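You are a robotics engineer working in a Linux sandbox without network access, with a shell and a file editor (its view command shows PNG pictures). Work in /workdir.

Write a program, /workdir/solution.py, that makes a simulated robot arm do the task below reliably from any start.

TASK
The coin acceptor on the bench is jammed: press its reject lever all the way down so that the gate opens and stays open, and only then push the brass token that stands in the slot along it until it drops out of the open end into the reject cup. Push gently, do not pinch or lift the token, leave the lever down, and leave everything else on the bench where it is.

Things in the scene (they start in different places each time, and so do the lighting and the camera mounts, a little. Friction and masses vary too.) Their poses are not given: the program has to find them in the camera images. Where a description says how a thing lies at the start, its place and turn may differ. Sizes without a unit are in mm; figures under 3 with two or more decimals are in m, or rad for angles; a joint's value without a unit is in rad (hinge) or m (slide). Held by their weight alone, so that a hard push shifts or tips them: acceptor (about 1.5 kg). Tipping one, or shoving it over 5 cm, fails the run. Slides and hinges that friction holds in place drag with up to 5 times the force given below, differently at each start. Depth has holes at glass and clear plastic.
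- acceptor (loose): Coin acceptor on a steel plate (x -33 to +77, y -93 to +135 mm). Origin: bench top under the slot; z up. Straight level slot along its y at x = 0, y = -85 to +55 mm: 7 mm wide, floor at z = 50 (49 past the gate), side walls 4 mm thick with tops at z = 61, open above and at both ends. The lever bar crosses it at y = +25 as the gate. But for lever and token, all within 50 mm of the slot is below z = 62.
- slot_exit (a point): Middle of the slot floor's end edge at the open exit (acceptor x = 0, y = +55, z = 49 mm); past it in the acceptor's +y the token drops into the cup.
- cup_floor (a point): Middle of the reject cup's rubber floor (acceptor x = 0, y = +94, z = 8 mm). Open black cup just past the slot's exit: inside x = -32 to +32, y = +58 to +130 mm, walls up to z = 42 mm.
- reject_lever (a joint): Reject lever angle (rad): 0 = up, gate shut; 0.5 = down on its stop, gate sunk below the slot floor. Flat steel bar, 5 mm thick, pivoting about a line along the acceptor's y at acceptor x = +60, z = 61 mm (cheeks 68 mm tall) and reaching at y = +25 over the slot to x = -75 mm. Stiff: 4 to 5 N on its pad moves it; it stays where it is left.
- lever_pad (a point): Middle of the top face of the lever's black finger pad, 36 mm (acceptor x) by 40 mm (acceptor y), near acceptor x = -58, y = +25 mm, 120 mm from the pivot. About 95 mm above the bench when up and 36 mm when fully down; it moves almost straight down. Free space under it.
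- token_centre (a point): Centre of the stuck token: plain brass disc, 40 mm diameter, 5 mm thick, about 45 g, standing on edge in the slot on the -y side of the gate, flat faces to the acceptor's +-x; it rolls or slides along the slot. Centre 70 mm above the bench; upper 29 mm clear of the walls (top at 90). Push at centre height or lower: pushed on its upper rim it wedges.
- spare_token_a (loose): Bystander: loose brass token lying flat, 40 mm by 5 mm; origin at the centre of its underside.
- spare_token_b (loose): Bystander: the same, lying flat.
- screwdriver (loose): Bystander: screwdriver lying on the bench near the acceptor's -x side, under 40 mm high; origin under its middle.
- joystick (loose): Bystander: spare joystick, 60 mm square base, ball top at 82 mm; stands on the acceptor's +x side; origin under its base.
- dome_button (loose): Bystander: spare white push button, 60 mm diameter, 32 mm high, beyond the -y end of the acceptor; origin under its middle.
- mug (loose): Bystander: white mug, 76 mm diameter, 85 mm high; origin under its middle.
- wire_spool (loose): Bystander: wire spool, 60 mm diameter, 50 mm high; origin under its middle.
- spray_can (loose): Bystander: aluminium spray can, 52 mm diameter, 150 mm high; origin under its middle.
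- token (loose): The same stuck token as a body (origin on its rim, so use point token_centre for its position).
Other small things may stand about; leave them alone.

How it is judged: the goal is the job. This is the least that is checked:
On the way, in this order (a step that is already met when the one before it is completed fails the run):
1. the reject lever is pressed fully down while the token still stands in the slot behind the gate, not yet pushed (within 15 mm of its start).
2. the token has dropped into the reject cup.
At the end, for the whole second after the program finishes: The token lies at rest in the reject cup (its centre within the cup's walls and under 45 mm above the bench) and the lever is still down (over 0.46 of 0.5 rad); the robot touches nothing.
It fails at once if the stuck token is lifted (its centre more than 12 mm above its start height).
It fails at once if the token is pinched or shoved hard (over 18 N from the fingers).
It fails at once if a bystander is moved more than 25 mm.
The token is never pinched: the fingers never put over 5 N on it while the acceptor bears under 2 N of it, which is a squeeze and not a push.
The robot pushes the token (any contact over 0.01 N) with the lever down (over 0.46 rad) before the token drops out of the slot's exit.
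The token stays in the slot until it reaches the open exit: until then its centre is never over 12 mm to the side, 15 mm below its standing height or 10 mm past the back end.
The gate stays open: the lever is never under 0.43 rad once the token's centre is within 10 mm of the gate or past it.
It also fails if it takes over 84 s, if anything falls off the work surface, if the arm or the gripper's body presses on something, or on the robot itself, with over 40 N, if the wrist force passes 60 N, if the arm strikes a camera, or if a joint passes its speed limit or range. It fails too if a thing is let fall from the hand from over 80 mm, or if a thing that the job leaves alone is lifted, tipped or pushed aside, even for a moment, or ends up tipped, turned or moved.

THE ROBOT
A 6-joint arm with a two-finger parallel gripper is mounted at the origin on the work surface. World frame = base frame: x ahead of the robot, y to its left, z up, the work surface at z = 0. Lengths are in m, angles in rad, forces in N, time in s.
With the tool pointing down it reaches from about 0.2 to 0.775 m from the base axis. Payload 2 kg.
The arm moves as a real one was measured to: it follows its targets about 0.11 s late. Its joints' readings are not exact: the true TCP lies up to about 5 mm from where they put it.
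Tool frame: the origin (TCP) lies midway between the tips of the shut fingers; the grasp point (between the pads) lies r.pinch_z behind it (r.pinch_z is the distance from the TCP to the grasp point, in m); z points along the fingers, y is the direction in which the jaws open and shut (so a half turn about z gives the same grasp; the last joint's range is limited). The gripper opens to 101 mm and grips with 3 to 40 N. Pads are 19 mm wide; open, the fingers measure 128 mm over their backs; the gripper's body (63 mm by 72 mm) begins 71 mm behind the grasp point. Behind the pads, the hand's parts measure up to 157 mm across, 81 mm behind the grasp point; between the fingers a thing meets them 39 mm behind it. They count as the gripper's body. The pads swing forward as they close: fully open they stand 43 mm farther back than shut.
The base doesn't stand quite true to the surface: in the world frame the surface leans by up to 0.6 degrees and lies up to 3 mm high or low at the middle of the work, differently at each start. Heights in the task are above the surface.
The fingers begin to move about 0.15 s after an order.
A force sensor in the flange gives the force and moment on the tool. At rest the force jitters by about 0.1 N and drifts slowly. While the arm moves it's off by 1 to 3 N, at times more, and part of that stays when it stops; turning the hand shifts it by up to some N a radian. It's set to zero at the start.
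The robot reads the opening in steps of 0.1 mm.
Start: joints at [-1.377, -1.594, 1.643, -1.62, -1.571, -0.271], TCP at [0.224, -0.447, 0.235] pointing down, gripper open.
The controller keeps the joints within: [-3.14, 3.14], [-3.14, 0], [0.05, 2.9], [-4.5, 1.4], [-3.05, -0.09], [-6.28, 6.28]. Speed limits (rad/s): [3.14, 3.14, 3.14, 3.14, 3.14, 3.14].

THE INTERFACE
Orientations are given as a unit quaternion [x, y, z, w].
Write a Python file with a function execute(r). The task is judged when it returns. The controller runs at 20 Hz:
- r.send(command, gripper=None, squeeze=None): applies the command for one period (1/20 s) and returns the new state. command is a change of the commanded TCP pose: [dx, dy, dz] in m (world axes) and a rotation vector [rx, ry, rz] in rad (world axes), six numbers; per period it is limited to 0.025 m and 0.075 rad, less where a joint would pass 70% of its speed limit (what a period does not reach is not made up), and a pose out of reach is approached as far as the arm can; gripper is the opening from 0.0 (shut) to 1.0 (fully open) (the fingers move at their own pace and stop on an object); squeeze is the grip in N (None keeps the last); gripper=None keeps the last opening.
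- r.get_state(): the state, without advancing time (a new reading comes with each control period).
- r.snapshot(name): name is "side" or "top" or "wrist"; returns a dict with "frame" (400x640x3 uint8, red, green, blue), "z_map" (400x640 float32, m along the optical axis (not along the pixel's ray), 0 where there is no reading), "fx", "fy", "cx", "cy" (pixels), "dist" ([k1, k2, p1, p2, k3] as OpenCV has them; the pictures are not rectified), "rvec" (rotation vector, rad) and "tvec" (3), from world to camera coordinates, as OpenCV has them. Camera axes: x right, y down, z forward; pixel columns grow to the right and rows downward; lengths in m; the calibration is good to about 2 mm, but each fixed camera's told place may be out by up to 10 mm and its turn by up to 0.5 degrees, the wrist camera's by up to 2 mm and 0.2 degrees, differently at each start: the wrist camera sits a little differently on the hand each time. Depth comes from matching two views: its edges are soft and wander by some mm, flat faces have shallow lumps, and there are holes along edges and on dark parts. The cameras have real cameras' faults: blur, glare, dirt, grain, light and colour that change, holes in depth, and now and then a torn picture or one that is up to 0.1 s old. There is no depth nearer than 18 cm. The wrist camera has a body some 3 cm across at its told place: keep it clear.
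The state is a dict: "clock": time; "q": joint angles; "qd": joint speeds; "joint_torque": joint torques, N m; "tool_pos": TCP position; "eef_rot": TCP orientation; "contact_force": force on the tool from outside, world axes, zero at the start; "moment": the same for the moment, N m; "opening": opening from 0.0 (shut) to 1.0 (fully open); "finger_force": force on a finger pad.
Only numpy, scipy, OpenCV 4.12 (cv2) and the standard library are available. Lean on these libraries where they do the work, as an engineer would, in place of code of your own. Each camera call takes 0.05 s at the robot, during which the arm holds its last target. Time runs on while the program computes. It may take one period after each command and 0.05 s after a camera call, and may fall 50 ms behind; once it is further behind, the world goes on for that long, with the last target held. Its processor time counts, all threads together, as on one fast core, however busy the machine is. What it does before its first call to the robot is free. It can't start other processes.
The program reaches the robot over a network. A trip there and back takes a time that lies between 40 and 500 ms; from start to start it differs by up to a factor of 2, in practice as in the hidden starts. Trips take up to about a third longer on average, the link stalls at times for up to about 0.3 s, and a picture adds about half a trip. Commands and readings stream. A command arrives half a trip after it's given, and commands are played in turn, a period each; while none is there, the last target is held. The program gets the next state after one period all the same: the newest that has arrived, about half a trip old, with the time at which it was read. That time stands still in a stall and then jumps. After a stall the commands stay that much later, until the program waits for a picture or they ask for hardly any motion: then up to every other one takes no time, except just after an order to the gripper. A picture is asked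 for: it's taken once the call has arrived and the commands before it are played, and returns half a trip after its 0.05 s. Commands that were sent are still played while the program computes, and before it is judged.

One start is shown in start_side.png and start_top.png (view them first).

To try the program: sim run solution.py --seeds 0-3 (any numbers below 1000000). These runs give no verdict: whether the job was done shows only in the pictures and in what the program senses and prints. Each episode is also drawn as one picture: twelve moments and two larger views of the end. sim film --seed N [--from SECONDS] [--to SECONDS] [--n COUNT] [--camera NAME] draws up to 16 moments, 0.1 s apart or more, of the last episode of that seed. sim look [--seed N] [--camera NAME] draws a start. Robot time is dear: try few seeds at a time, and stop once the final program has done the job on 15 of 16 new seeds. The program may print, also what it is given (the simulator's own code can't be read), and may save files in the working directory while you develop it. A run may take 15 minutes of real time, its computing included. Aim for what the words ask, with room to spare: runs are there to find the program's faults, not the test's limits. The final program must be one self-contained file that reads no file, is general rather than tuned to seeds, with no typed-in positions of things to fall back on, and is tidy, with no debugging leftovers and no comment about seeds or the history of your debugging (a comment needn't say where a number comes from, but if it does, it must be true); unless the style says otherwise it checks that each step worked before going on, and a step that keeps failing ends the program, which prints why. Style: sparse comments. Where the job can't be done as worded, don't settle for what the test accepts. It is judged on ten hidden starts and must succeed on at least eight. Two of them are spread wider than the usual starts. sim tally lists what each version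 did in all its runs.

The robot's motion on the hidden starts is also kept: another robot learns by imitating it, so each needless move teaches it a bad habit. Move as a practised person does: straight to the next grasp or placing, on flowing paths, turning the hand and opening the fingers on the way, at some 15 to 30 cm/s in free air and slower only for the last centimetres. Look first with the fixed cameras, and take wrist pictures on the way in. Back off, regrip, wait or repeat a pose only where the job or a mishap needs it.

View /workdir/start_side.png

View /workdir/start_top.png

```bash
cd /workdir; ls -la; sim --help; sim run --help; sim look --help; sim film --help; python3 -V; nproc
```

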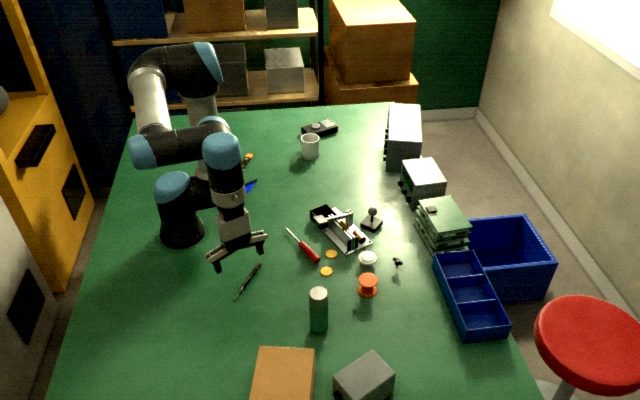

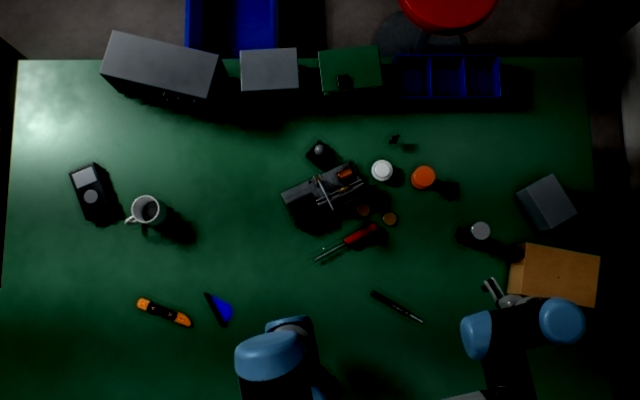

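```text
total 616
drwxr-xr-x  3 agent agent   4096 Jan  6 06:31 .
drwxr-xr-x 23 root  root    4096 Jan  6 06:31 ..
drwxr-xr-x  2 agent agent   4096 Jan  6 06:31 pics
-rw-r--r--  1 agent agent 405250 Jan  1  1970 start_side.png
-rw-r--r--  1 agent agent 211475 Jan  1  1970 start_top.png
usage: sim [-h] {run,look,film,tally} ...

positional arguments:
  {run,look,film,tally}

options:
  -h, --help            show this help message and exit
usage: sim run [-h] [--seeds SEEDS] [--film] program

positional arguments:
  program

options:
  -h, --help     show this help message and exit
  --seeds SEEDS
  --film
usage: sim look [-h] [--seed SEED] [--camera CAMERA]

options:
  -h, --help       show this help message and exit
  --seed SEED
  --camera CAMERA
usage: sim film [-h] [--seed SEED] [--from START] [--to STOP] [--n N]
                [--camera CAMERA]

options:
  -h, --help       show this help message and exit
  --seed SEED
  --from START
  --to STOP
  --n N
  --camera CAMERA
Python 3.13.15
4
```

```bash
cd /workdir; ls pics; sim look --seed 1; sim look --seed 2 --camera wrist; sim look --seed 2 --camera top; ls pics; python3 -c "
import cv2
a=cv2.imread('start_side.png')[180:300,270:420];b=cv2.imread('start_top.png')[130:250,260:410]
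b=(255*(b/255.)**.5).astype('uint8')
cv2.imwrite('pics/z.png',cv2.resize(cv2.hconcat([a,b]),None,fx=5,fy=5,interpolation=cv2.INTER_CUBIC))"; pip list 2>/dev/null
```

View /workdir/pics/z.png

```text
picture: /workdir/pics/look_1.png
picture: /workdir/pics/look_2.png
picture: /workdir/pics/look_3.png
look_1.png
look_2.png
look_3.png
```

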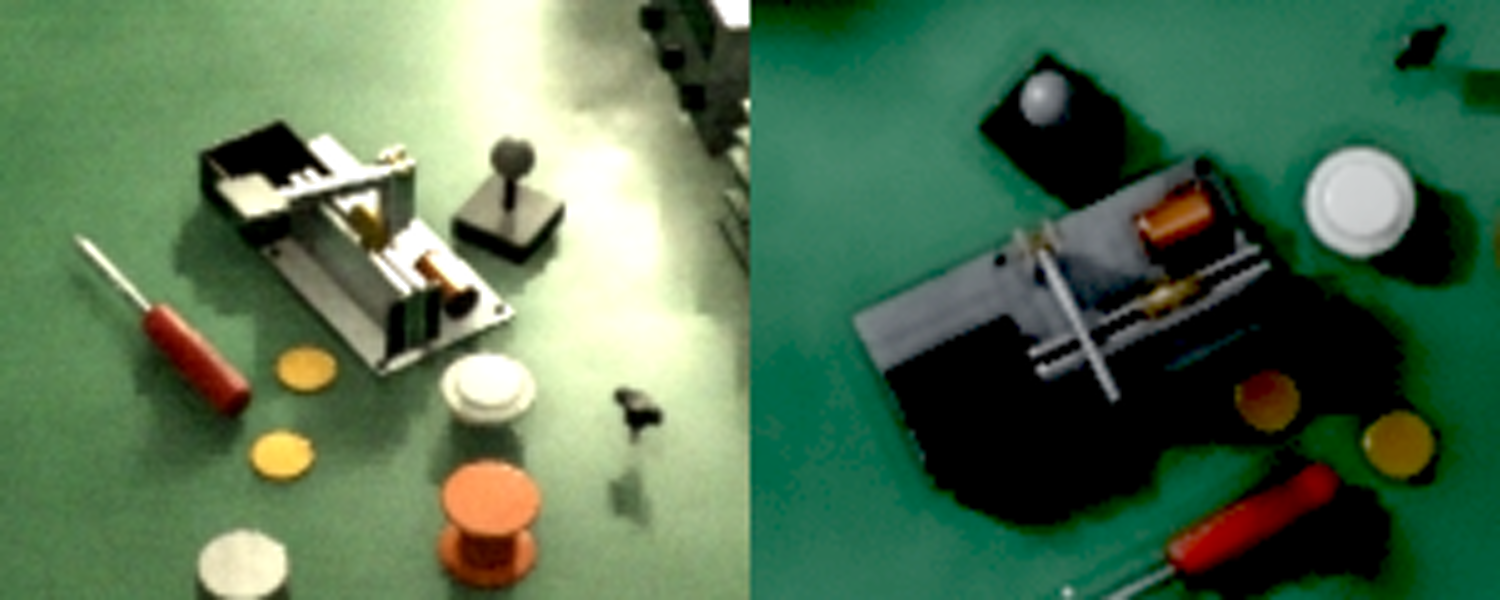

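```bash
cd /workdir; mkdir -p data; cat > dump.py <<'E'
import pickle, os, numpy as np, time
def execute(r):
    s=r.get_state(); print(s, r.pinch_z, [a for a in dir(r) if not a.startswith('_')])
    d={'state':s}
    for n in ('top','side','wrist'):
        d[n]=r.snapshot(n); print(n, r.get_state()['clock'], {k:v for k,v in d[n].items() if k not in('frame','z_map')})
    i=0
    while os.path.exists(f'data/d{i}.pkl'): i+=1
    pickle.dump(d,open(f'data/d{i}.pkl','wb'))
E
time sim run dump.py --seeds 0-0; ls data
```

View /workdir/pics/look_1.png

View /workdir/pics/look_2.png

```text
seed 0: ran (3.15 s)
  peaks (forces smoothed over 0.04 s; joint_speed as a share of its limit): {'wrist_N': 0.02, 'joint_speed': 0.0}
  printed:
    {'clock': 0.0, 'q': array([-1.377312, -1.593912,  1.643424, -1.6203  , -1.5708  , -0.271332]), 'qd': array([ 0.0013655 , -0.00111828, -0.0027616 , -0.00138736, -0.00200652,
           -0.00017598]), 'joint_torque': array([-6.14769007e-02, -2.09688686e+01, -2.25342311e+01, -2.47536425e+00,
           -1.22574140e-02,  2.07602447e-02]), 'tool_pos': array([ 0.22411812, -0.44694006,  0.23498785]), 'eef_rot': array([ 8.50957879e-01, -5.25233937e-01, -4.17540223e-06, -1.80914440e-06]), 'contact_force': array([0., 0., 0.]), 'moment': array([-5.11991559e-05, -7.20388480e-04,  4.35770483e-04]), 'finger_force': 0.0, 'opening': 1.0} 0.015 ['Unreachable', 'get_state', 'pinch_z', 'send', 'snapshot']
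    top 0.4333 {'fx': 530.62, 'fy': 530.62, 'cx': 319.5, 'cy': 199.5, 'dist': array([0., 0., 0., 0., 0.]), 'rvec': array([ 2.11806543, -2.14058125,  0.17998002]), 'tvec': array([-0.04524852,  0.54082567,  1.44550209])}
    side 1.025 {'fx': 504.2222222222223, 'fy': 504.2222222222223, 'cx': 333.5, 'cy': 211.38888888888889, 'dist': array([-0.0024,  0.    ,  0.    ,  0.    ,  0.    ]), 'rvec': array([ 2.24499915, -0.18279768,  0.09053411]), 'tvec': array([-0.52966954,  0.09001215,  1.70876241])}
    wrist 1.6583 {'fx': 351.7777777777778, 'fy': 351.7777777777778, 'cx': 317.05555555555554, 'cy': 199.61111111111111, 'dist': array([0.043, 0.   , 0.   , 0.   , 0.   ]), 'rvec': array([-0.68608862,  2.89672411,  0.63253737]), 'tvec': array([-0.00813133,  0.37128978,  0.61979829])}
1 run
d0.pkl

real	0m4.466s
user	0m0.025s
sys	0m0.004s
```

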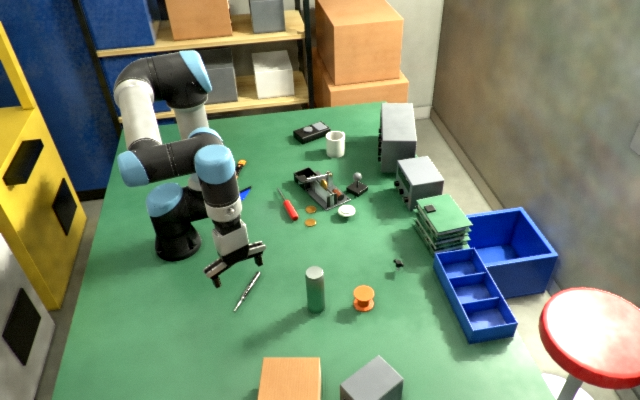

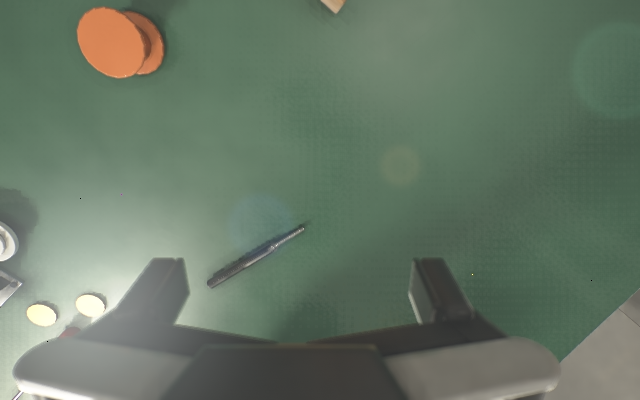

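```bash
cd /workdir; sed -i 's/; print(s, r.pinch_z.*$//; s/; print(n, r.get_state.*$//' dump.py; for s in 1 2 3 4 5 6 7; do sim run dump.py --seeds $s | head -1; done
cat > util.py <<'E'
import pickle,numpy as np,cv2
from scipy.spatial.transform import Rotation as R
def load(p): return pickle.load(open(p,'rb'))
def cloud(s):
    K=np.array([[s['fx'],0,s['cx']],[0,s['fy'],s['cy']],[0,0,1]])
    v,u=np.mgrid[:400,:640]
    n=cv2.undistortPoints(np.stack([u,v],-1).reshape(-1,1,2).astype(np.float32),K,s['dist']).reshape(400,640,2)
    z=s['z_map']
    P=np.dstack([n*z[...,None],z]); Rm=cv2.Rodrigues(s['rvec'])[0]
    return (P-s['tvec'])@Rm, z>0
def cpos(s):
    Rm=cv2.Rodrigues(s['rvec'])[0]; return -Rm.T@s['tvec'],Rm.T
def hm(P,ok,lo=-.01,hi=.11):
    im=cv2.applyColorMap((np.clip((P[...,2]-lo)/(hi-lo),0,1)*255).astype('uint8'),cv2.COLORMAP_TURBO); im[~ok]=0; return im
E
cat > v1.py <<'E'
from util import *
rows=[]
for i in range(8):
    d=load(f'data/d{i}.pkl'); row=[]
    for n in('top','side'):
        s=d[n];P,ok=cloud(s)
        c=cv2.projectPoints(np.array([[.55,0,0.]]),s['rvec'],s['tvec'],np.array([[s['fx'],0,s['cx']],[0,s['fy'],s['cy']],[0,0,1]]),s['dist'])[0].ravel().astype(int)
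        sl=np.s_[c[1]-80:c[1]+80,c[0]-100:c[0]+100]
        row+=[s['frame'][sl][...,::-1],hm(P,ok)[sl]]
        if i==0: print(n,cpos(s))
    rows.append(np.hstack(row))
    p,Rc=cpos(d['wrist']);Rt=R.from_quat(d['state']['eef_rot']).as_matrix()
    print(Rt.T@(p-d['state']['tool_pos']),(Rt.T@Rc).round(3).tolist())
cv2.imwrite('pics/a.png',cv2.resize(np.vstack(rows[:4]),None,fx=2,fy=2,interpolation=0))
cv2.imwrite('pics/b.png',cv2.resize(np.vstack(rows[4:]),None,fx=2,fy=2,interpolation=0))
E
python3 v1.py
```

View /workdir/pics/a.png

View /workdir/pics/b.png

```text
seed 1: ran (2.85 s)
seed 2: ran (3.38 s)
seed 3: ran (3.5 s)
seed 4: ran (3.54 s)
seed 5: ran (3.47 s)
seed 6: ran (3.27 s)
seed 7: ran (3.34 s)
top (array([ 0.28393523, -0.05558972,  1.5166762 ]), array([[-0.01014837, -0.98507679,  0.171816  ],
       [-0.99993642,  0.01084208,  0.00309955],
       [-0.00491613, -0.17177362, -0.98512418]]))
side (array([ 0.31270446, -1.34086173,  1.1457865 ]), array([[ 0.98664053, -0.10061271,  0.12813095],
       [-0.16289509, -0.62074497,  0.76690343],
       [ 0.00237641, -0.77752991, -0.62884146]]))
[ 0.09586233  0.00799696 -0.17363628] [[0.0, -0.909, -0.417], [1.0, 0.0, 0.0], [0.0, -0.417, 0.909]]
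[ 0.09585106  0.00799774 -0.17363514] [[0.0, -0.909, -0.417], [1.0, 0.0, 0.0], [0.0, -0.417, 0.909]]
[ 0.09585417  0.0080102  -0.17364629] [[0.0, -0.909, -0.417], [1.0, 0.0, 0.0], [0.0, -0.417, 0.909]]
[ 0.09585396  0.00800955 -0.17362975] [[0.0, -0.909, -0.417], [1.0, 0.0, 0.0], [0.0, -0.417, 0.909]]
[ 0.09585688  0.00800113 -0.17364646] [[0.0, -0.909, -0.417], [1.0, 0.0, 0.0], [0.0, -0.417, 0.909]]
[ 0.09585268  0.00800996 -0.17361949] [[0.0, -0.909, -0.417], [1.0, 0.0, 0.0], [0.0, -0.417, 0.909]]
[ 0.09585913  0.00798962 -0.17362358] [[0.0, -0.909, -0.417], [1.0, 0.0, 0.0], [0.0, -0.417, 0.909]]
[ 0.09584928  0.00799451 -0.17363347] [[0.0, -0.909, -0.417], [1.0, 0.0, 0.0], [0.0, -0.417, 0.909]]
```

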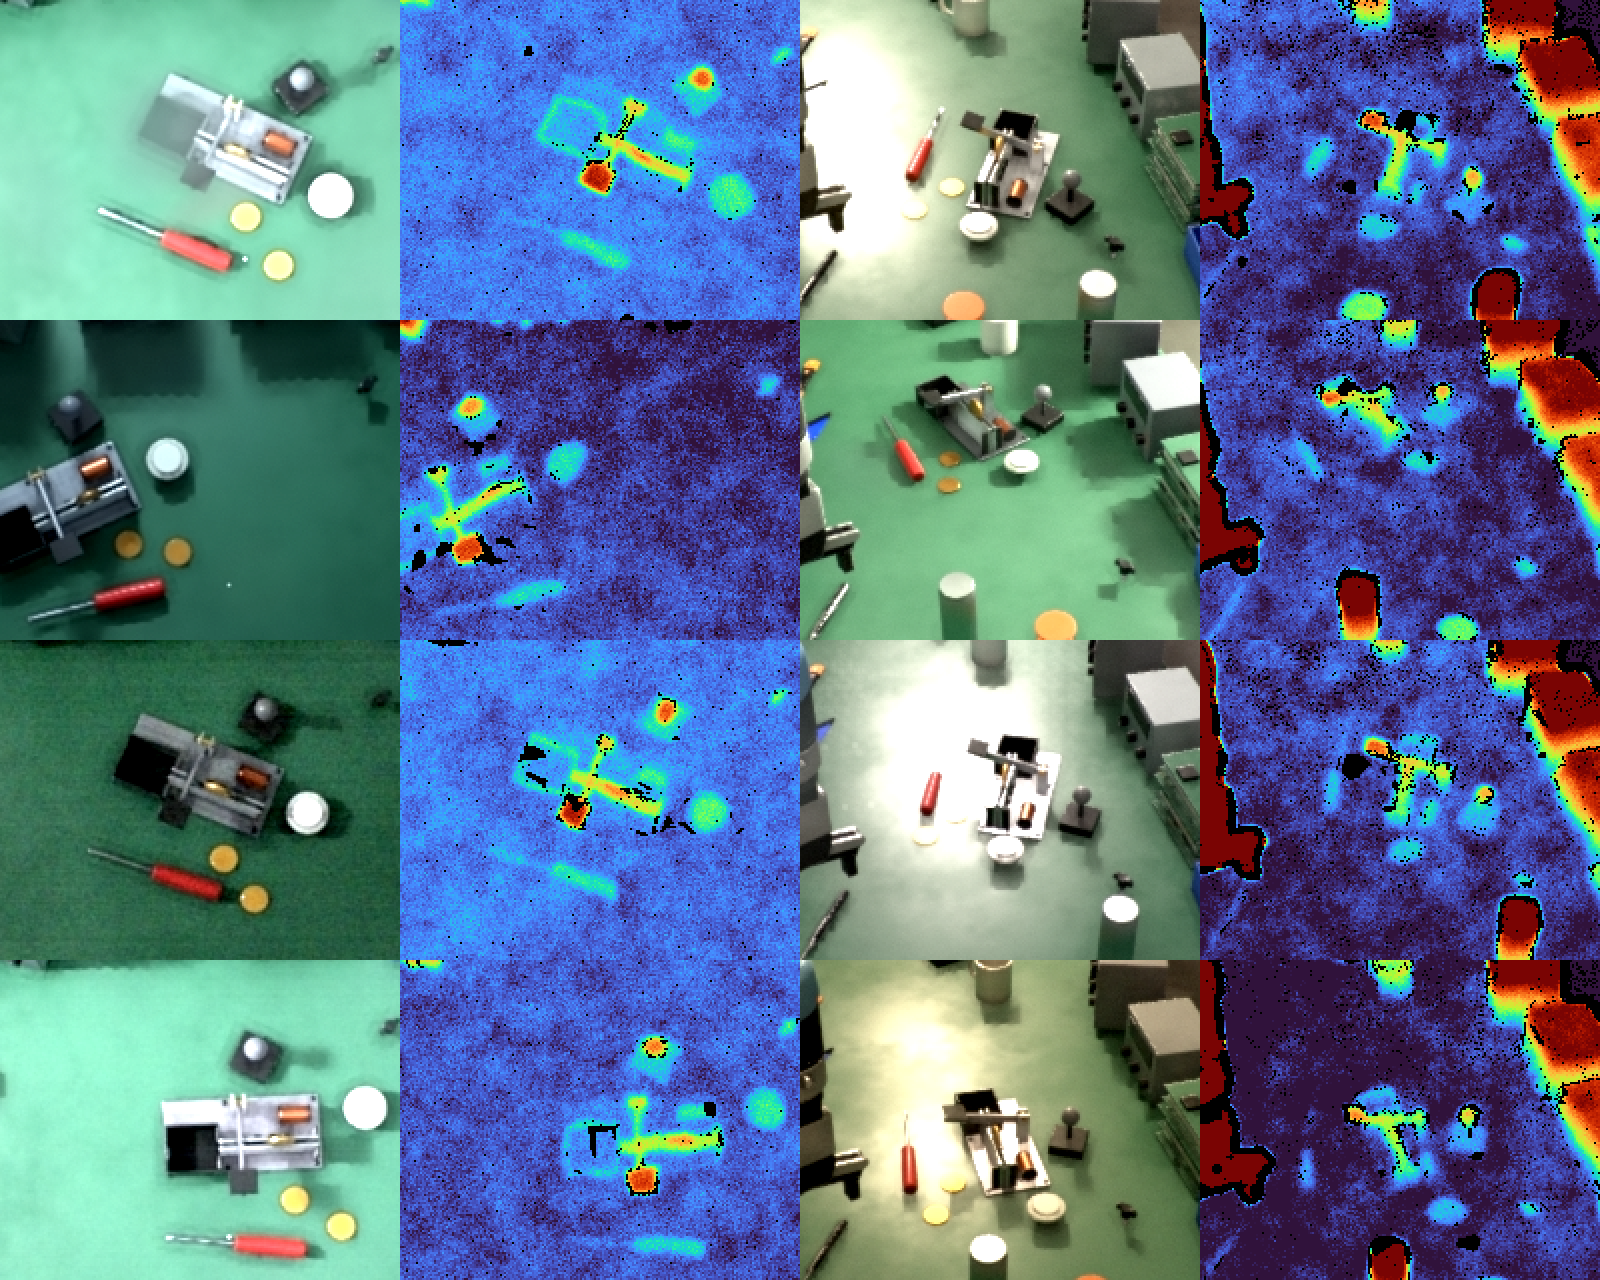

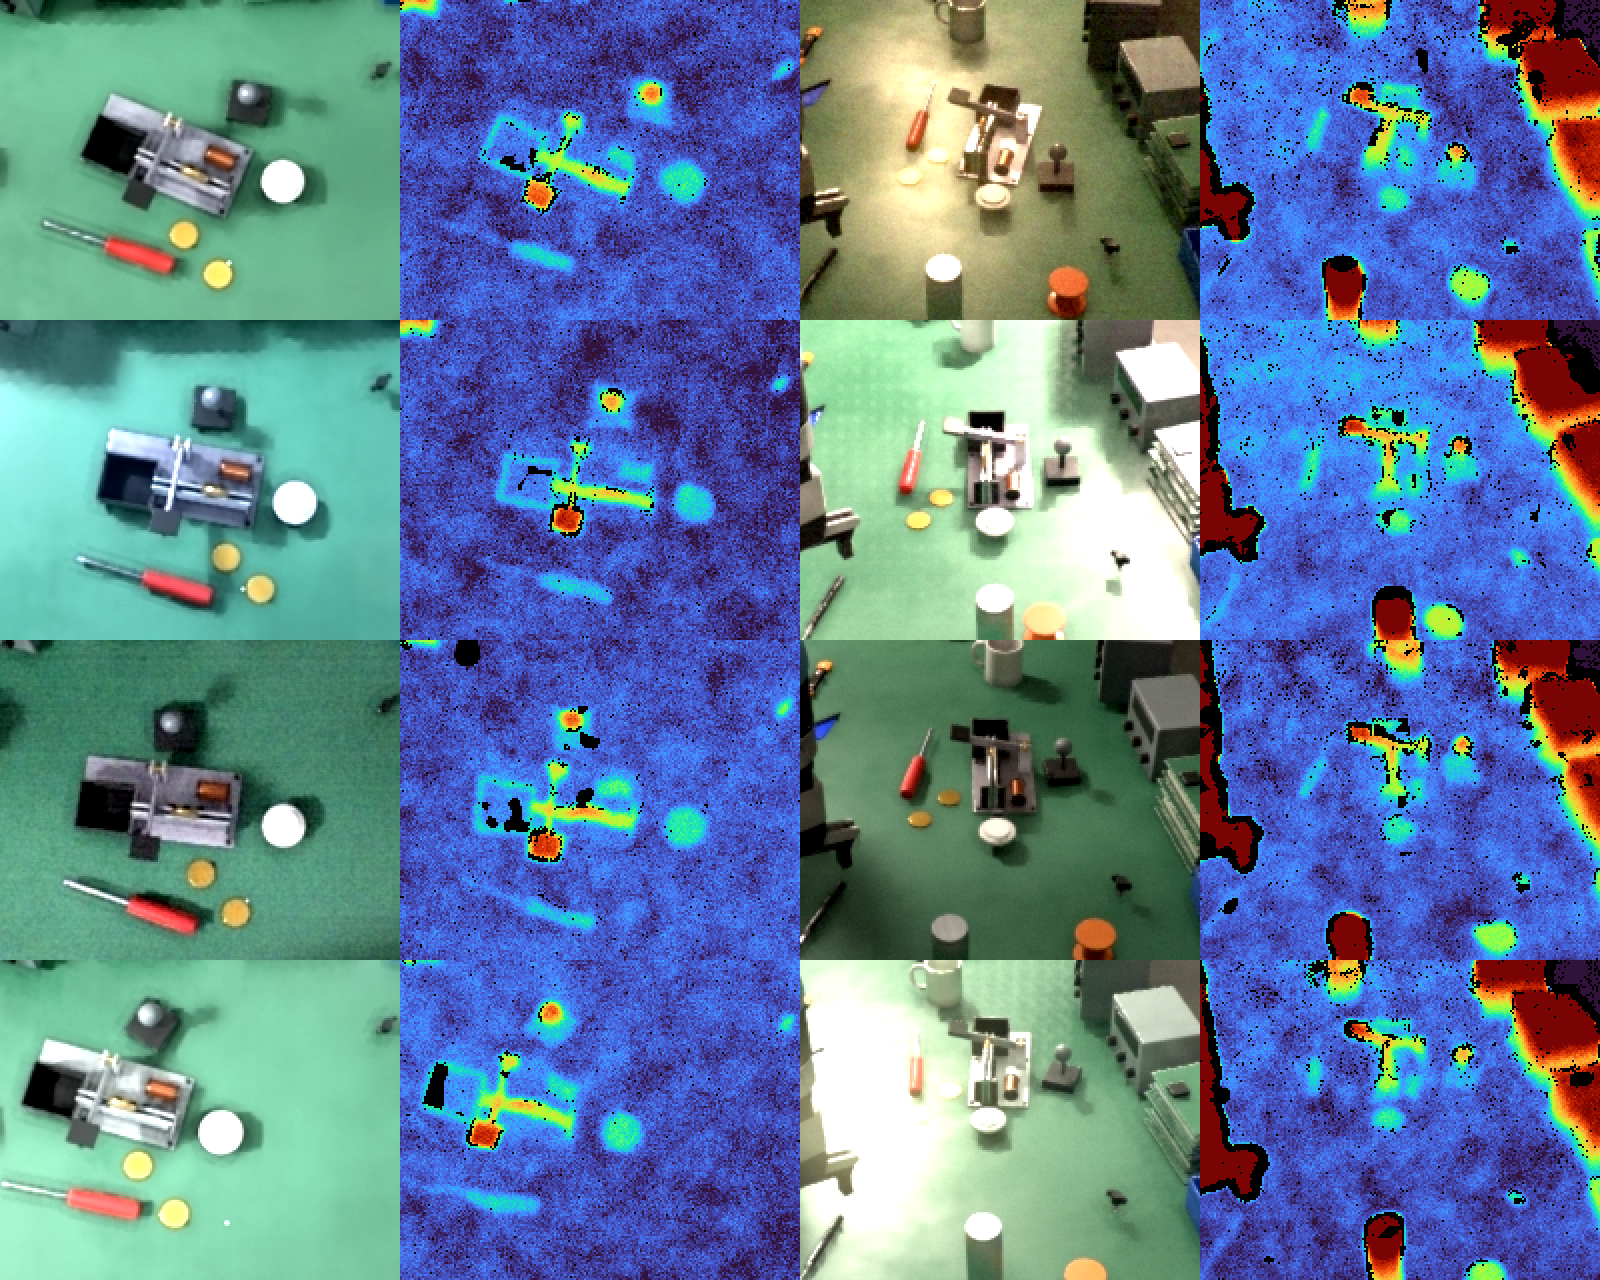

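```bash
cd /workdir; cat > per.py <<'E'
import numpy as np, cv2
from scipy.spatial.transform import Rotation
from scipy.optimize import least_squares

def cloud(shot):
    K = np.array([[shot["fx"], 0, shot["cx"]], [0, shot["fy"], shot["cy"]], [0, 0, 1]])
    v, u = np.nonzero(shot["z_map"] > 0)
    rays = cv2.undistortPoints(np.float32(np.c_[u, v])[:, None], K, np.asarray(shot["dist"]))[:, 0]
    z = shot["z_map"][v, u][:, None]
    rot = cv2.Rodrigues(np.asarray(shot["rvec"], float))[0]
    return (np.c_[rays * z, z] - shot["tvec"]) @ rot, shot["frame"][v, u]

def bench_plane(pts):
    pts = pts[np.abs(pts[:, 2]) < 0.035][::7]
    A = np.c_[pts[:, :2], np.ones(len(pts))]
    plane = np.array([0, 0, np.median(pts[:, 2])])
    for band in (0.015, 0.008, 0.005, 0.004):
        near = np.abs(pts[:, 2] - A @ plane) < band
        plane = np.linalg.lstsq(A[near], pts[near, 2], rcond=None)[0]
    return plane

def model_height(x, y):
    h = np.full(x.shape, np.nan)
    box = lambda x0, x1, y0, y1: (x >= x0) & (x <= x1) & (y >= y0) & (y <= y1)
    h[box(-.09, .085, -.10, .145)] = 0.003
    h[box(-.035, .035, .055, .133)] = 0.025
    h[box(-.028, .028, .062, .126)] = 0.012
    h[box(.025, .055, -.075, -.025)] = 0.02
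    h[box(-.009, .009, -.085, .055)] = 0.061
    h[box(-.04, .06, .021, .029)] = 0.06
    h[box(.05, .07, .015, .035)] = 0.06
    h[box(-.073, -.037, .005, .045)] = 0.093
    return h

def find_acceptor(shot):
    cell, reach, half = 0.005, 0.9, 32
    pts, _ = cloud(shot)
    dist = np.hypot(pts[:, 0], pts[:, 1])
    pts = pts[(dist < reach) & (pts[:,0] > 0)]
    plane = bench_plane(pts)
    h = pts[:, 2] - pts[:, :2] @ plane[:2] - plane[2]
    pts, h = pts[h > -0.02], np.clip(h[h > -0.02], 0, 0.13)
    lo = pts[:, :2].min(0)
    ij = np.round((pts[:, :2] - lo) / cell).astype(int)
    shape = ij.max(0) + 1
    flat = ij[:, 0] * shape[1] + ij[:, 1]
    count = np.bincount(flat, minlength=shape.prod()).reshape(shape).astype(np.float32)
    total = np.bincount(flat, h, shape.prod()).reshape(shape).astype(np.float32)
    blur = lambda a: cv2.GaussianBlur(a, (0, 0), 0.8)
    hmap = blur(total) / (blur(count) + 1e-3)
    gx, gy = np.mgrid[-half:half + 1, -half:half + 1] * cell
    best = []
    for yaw in np.radians(np.arange(-180, 180, 6)):
        c, s = np.cos(yaw), np.sin(yaw)
        t = blur(np.nan_to_num(model_height(c * gx + s * gy, c * gy - s * gx + 0.02)).astype(np.float32))
        score = cv2.matchTemplate(hmap, t[4:-4,4:-4], cv2.TM_CCOEFF_NORMED)
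        _, top, _, (j, i) = cv2.minMaxLoc(score)
        best.append((top, *(lo + (np.array([i, j]) + half-4) * cell + 0.02*np.array([s,-c])), yaw))
    best.sort(reverse=True)
    return best, plane
E
cat > t1.py <<'E'
from util import load
from per import *
import time
cv2.setNumThreads(1)
for i in range(8):
    d=load(f'data/d{i}.pkl');t=time.process_time();b,pl=find_acceptor(d['top']);t=time.process_time()-t
    o=[x for x in b if abs(x[3]-b[0][3])>.5 or np.hypot(x[1]-b[0][1],x[2]-b[0][2])>.04][0]
    print(i,np.round(b[0],3),np.round(o,3),pl.round(4),t)
E
OMP_NUM_THREADS=1 python3 t1.py
```

```text
0 [ 0.819  0.557 -0.043 -0.419] [ 0.609  0.628 -0.406  1.99 ] [-0.0018  0.0067  0.0088] 0.10424336999999995
1 [0.874 0.508 0.187 0.419] [0.653 0.501 0.214 0.942] [-0.0112  0.0069  0.0033] 0.09379038700000003
2 [ 0.802  0.567 -0.003 -0.419] [ 0.647  0.647 -0.482 -1.152] [0.0068 0.0083 0.0042] 0.09124619499999997
3 [ 0.84   0.517 -0.077  0.105] [0.622 0.545 0.61  1.466] [ 0.0078 -0.0029 -0.0025] 0.09248733600000003
4 [ 0.818  0.537  0.046 -0.419] [ 0.634  0.414 -0.437 -0.942] [-0.0084 -0.0014  0.0045] 0.08993246399999999
5 [ 0.829  0.536  0.013 -0.209] [ 0.634  0.477 -0.467 -0.733] [-0.0006  0.0091 -0.0014] 0.09269881600000007
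6 [ 0.828  0.528  0.044 -0.105] [ 0.637  0.568  0.38  -2.513] [-0.0052 -0.0051  0.0053] 0.09029074299999995
7 [ 0.816  0.566  0.124 -0.209] [ 0.63   0.497  0.414 -2.409] [ 0.0112  0.0074 -0.0053] 0.09592266699999996
```

```bash
cd /workdir; cat per.py > e1.py; cat >> e1.py <<'E'
import pickle,os
class Arm:
    def __init__(s,r):
        s.r=r; st=r.get_state(); s.p=st['tool_pos'].copy(); s.R=Rotation.from_quat(st['eef_rot']); s.log=[]
    def step(s,p,R=None,g=None):
        R=s.R if R is None else R
        st=s.r.send(np.r_[p-s.p,(R*s.R.inv()).as_rotvec()],gripper=g,squeeze=20); s.p=np.array(p);s.R=R
        s.log.append(np.r_[st['clock'],s.p,st['tool_pos'],st['contact_force'],st['opening']]); return st
    def move(s,p,R=None,T=1,g=None):
        p0,R0=s.p.copy(),s.R; rv=((R if R is not None else R0)*R0.inv()).as_rotvec(); n=int(T*20)
        for i in range(1,n+1):
            u=i/n;u=u*u*(3-2*u); s.step(p0+(p-p0)*u,Rotation.from_rotvec(rv*u)*R0,g)
    def wait(s,n):
        for i in range(n): s.step(s.p)
def execute(r):
    a=Arm(r); top=r.snapshot('top'); b,pl=find_acceptor(top); _,x,y,yaw=b[0]
    Ra=Rotation.from_euler('z',yaw); W=lambda *p: Ra.apply(p)+[x,y,0]
    Rt=Ra*Rotation.from_euler('x',np.pi)
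    d={'top':top,'coarse':b[0]}
    a.move(W(-.055,.0,.16),Rt,3,0.); a.wait(5)
    d['w']=r.snapshot('wrist'); d['st']=r.get_state(); d['w2']=r.snapshot('wrist'); d['side']=r.snapshot('side')
    a.move(W(-.055,.025,.125),Rt,1,0.); a.wait(5)
    d['w3']=r.snapshot('wrist');d['st3']=r.get_state()
    d['log']=np.array(a.log)
    i=0
    while os.path.exists(f'data/h{i}.pkl'): i+=1
    pickle.dump(d,open(f'data/h{i}.pkl','wb'))
E
for s in 0 1 2; do sim run e1.py --seeds $s; done
cat > v2.py <<'E'
from util import *
rows=[]
for i in range(3):
    d=load(f'data/h{i}.pkl'); s=d['w'];P,ok=cloud(s)
    rows.append(np.hstack([s['frame'][...,::-1],hm(P,ok),d['w3']['frame'][...,::-1]]))
cv2.imwrite('pics/a.png',np.vstack(rows))
E
python3 v2.py
```

View /workdir/pics/a.png

```text
seed 0: ran (8.98 s, 0.07 s of it while the program computed)
  peaks (forces smoothed over 0.04 s; joint_speed as a share of its limit): {'wrist_N': 0.37, 'joint_speed': 0.19}
seed 0 drawn, picture: /workdir/pics/film_9_0.png
1 run
seed 1: ran (8.48 s, 0.06 s of it while the program computed)
  peaks (forces smoothed over 0.04 s; joint_speed as a share of its limit): {'wrist_N': 0.47, 'joint_speed': 0.29}
seed 1 drawn, picture: /workdir/pics/film_10_1.png
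1 run
seed 2: ran (9.38 s, 0.06 s of it while the program computed)
  peaks (forces smoothed over 0.04 s; joint_speed as a share of its limit): {'wrist_N': 0.46, 'joint_speed': 0.21}
seed 2 drawn, picture: /workdir/pics/film_11_2.png
1 run
```

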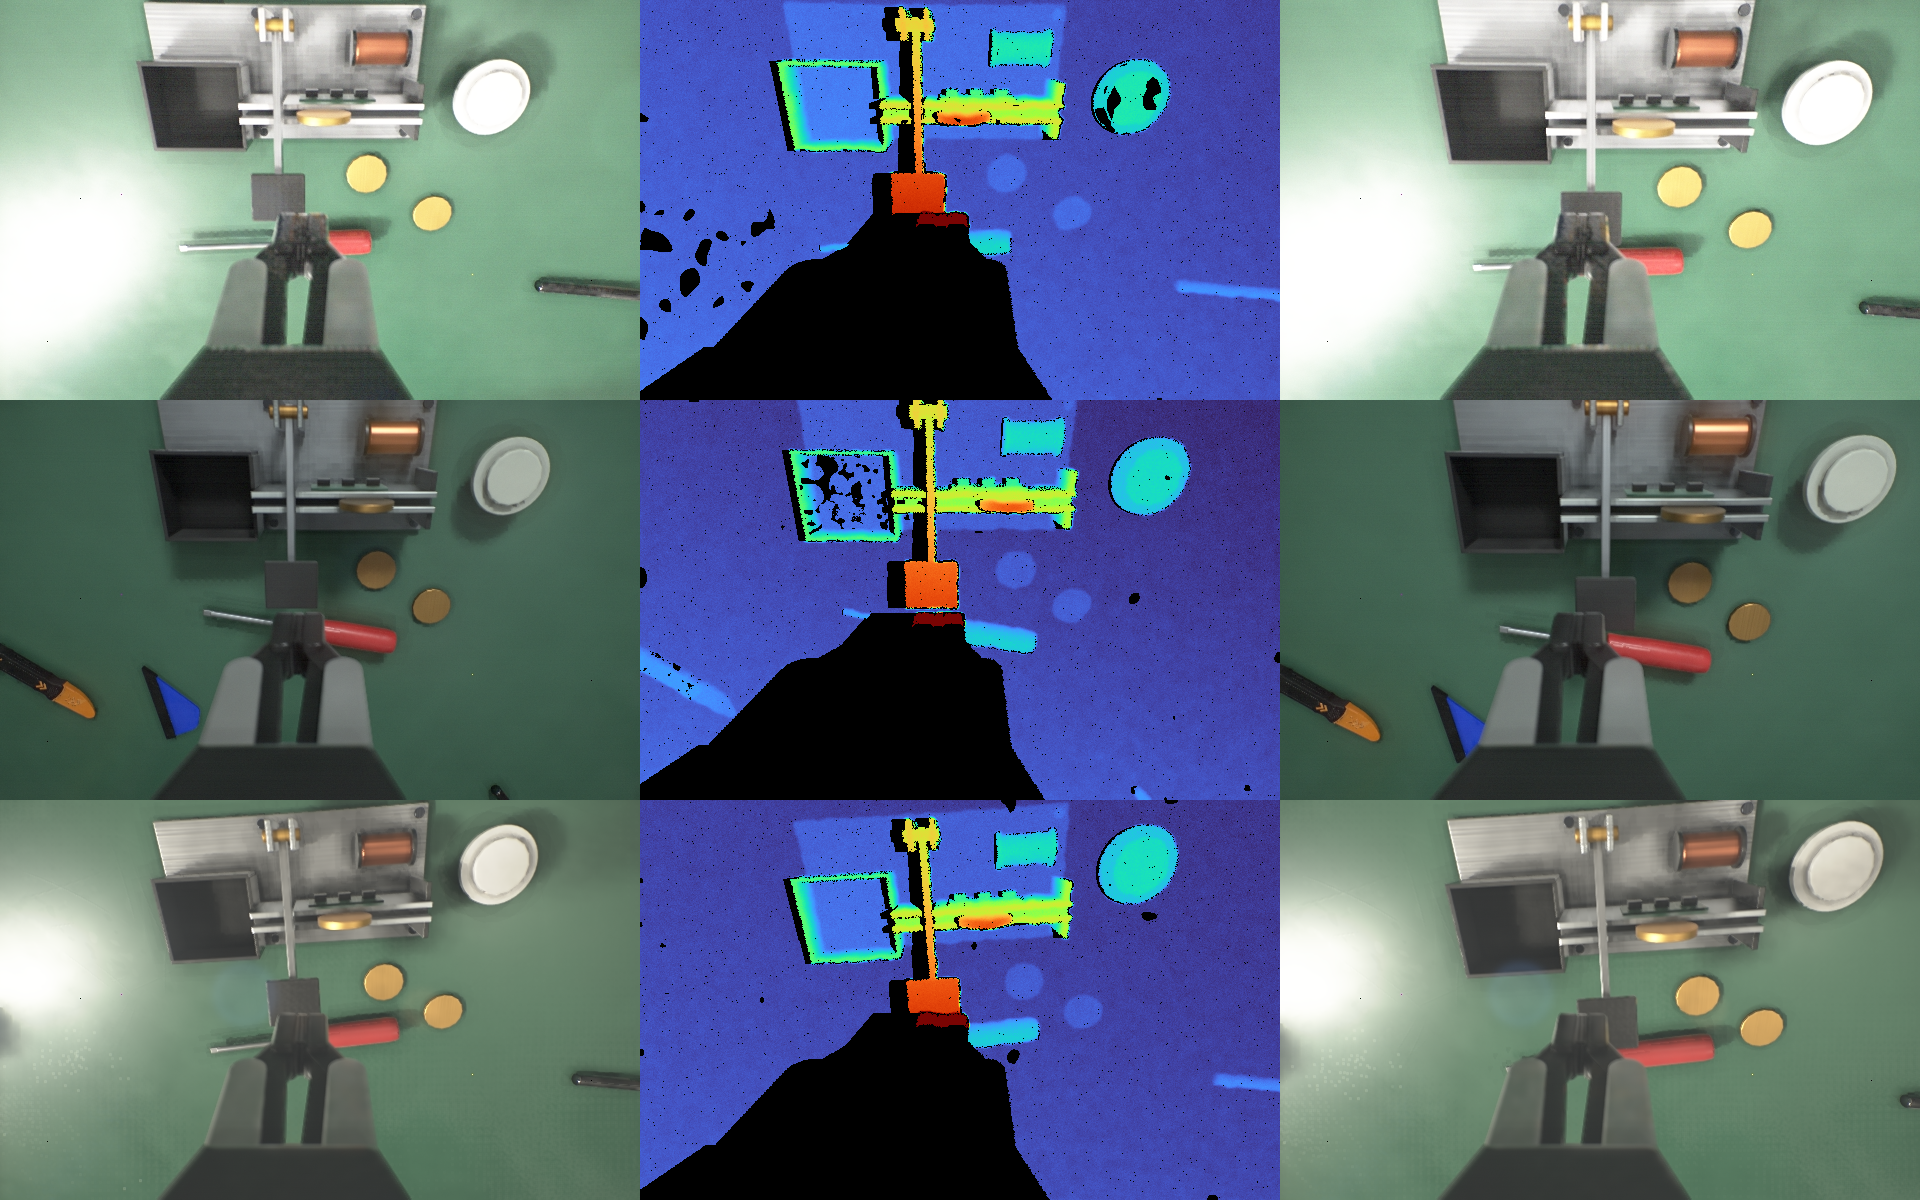

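```bash
cd /workdir; cat >> per.py <<'E'

def lever_frame(p, angle):
    """Acceptor points in the lever's frame: along the bar from the pivot, y, above the bar."""
    c, s = np.cos(angle), np.sin(angle)
    dx, dz = 0.06 - p[:, 0], p[:, 2] - 0.061
    return np.c_[c * dx + s * dz, p[:, 1], c * dz - s * dx]
E
cat > v3.py <<'E'
from util import load,R,cpos
import per,numpy as np,cv2
def scat(a,b,col,ra,rb,sc=4000):
    im=np.full((int((rb[1]-rb[0])*sc),int((ra[1]-ra[0])*sc),3),255,'uint8')
    for t in np.arange(np.ceil(ra[0]*100),ra[1]*100): im[:,int((t/100-ra[0])*sc)]=120 if t==0 else 220
    for t in np.arange(np.ceil(rb[0]*100)+0,rb[1]*100): im[min(im.shape[0]-1,int((rb[1]-t/100)*sc))]=120 if t==0 else 220
    u=((a-ra[0])*sc).astype(int);v=((rb[1]-b)*sc).astype(int);k=(u>=0)&(u<im.shape[1]-1)&(v>=0)&(v<im.shape[0]-1)
    for du in(0,1):
      for dv in(0,1): im[v[k]+dv,u[k]+du]=col[k]
    return im
def turbo(z,lo=0,hi=.11): return cv2.applyColorMap((np.clip((z-lo)/(hi-lo),0,1)*255).astype('uint8')[:,None],cv2.COLORMAP_TURBO)[:,0]
if __name__=='__main__':
  rows=[]
  for i in range(3):
    d=load(f'data/h{i}.pkl');P,c=per.cloud(d['w']);pl=per.bench_plane(P[np.hypot(*(P[:,:2]-d['coarse'][1:3]).T)<.25]);_,x,y,yaw=d['coarse']
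    print(pl, pl@[x,y,1])
    Q=R.from_euler('z',-yaw).apply(P-[x,y,0]);Q[:,2]=P[:,2]-P[:,:2]@pl[:2]-pl[2]
    k=(abs(Q[:,0])<.012);k2=abs(Q[:,1]-.025)<.025
    rows.append(np.hstack([scat(Q[:,1],Q[:,0],turbo(Q[:,2]),(-.1,.145),(-.09,.09),3000),np.vstack([scat(Q[k,1],Q[k,2],turbo(Q[k,2]),(-.1,.1),(.03,.11),3000),scat(Q[k2,0],Q[k2,2],turbo(Q[k2,2]),(-.1,.1),(.01,.11),3000)])[:540]]))
    st=d['st'];T=R.from_quat(st['eef_rot']).inv().apply(P-st['tool_pos']);f=T[np.linalg.norm(T,axis=1)<.03]
    print('finger',np.percentile(f,[2,10,50,90,98],axis=0).round(4).T)
  cv2.imwrite('pics/a.png',np.vstack(rows))
  d=load('data/h1.pkl');s=d['w'];st=d['st'];Rt=R.from_quat(st['eef_rot'])
  zz,yy=np.mgrid[-.08:.01:.00015,-.05:.05:.00015]
  Pw=Rt.apply(np.c_[np.full(zz.size,.0095),yy.ravel(),zz.ravel()])+st['tool_pos']
  uv=cv2.projectPoints(Pw,s['rvec'],s['tvec'],np.array([[s['fx'],0,s['cx']],[0,s['fy'],s['cy']],[0,0,1]]),s['dist'])[0].reshape(*zz.shape,2).astype('float32')
  im=cv2.remap(s['frame'][...,::-1].copy(),uv[...,0],uv[...,1],cv2.INTER_CUBIC);im=(255*(im/255.)**.6).astype('uint8')
  for t in range(10): im[:,int(t*.01/.00015)]=255; im[min(len(im)-1,int(t*.01/.00015))]=255
  cv2.imwrite('pics/b.png',im)
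E
python3 v3.py
```

View /workdir/pics/a.png

View /workdir/pics/b.png

```text
[-0.00128005  0.00874731  0.00177473] 0.0006887803024161721
finger [[ 0.0021  0.0073  0.0088  0.0096  0.0098]
 [-0.0126 -0.0105 -0.0001  0.0102  0.0126]
 [-0.0145 -0.0133 -0.0087 -0.002   0.0097]]
[-0.01153821  0.00180656  0.00317864] -0.0023462275251954026
finger [[-0.0012  0.0078  0.0093  0.0102  0.0105]
 [-0.0149 -0.0123 -0.0024  0.008   0.0101]
 [-0.0146 -0.0138 -0.0096 -0.0025  0.0163]]
[-0.00300603  0.00574977 -0.00022173] -0.0019404685133684377
finger [[ 0.0011  0.0076  0.0089  0.0096  0.0099]
 [-0.0128 -0.0107 -0.0004  0.0101  0.0127]
 [-0.015  -0.014  -0.0093 -0.0027  0.0105]]
```

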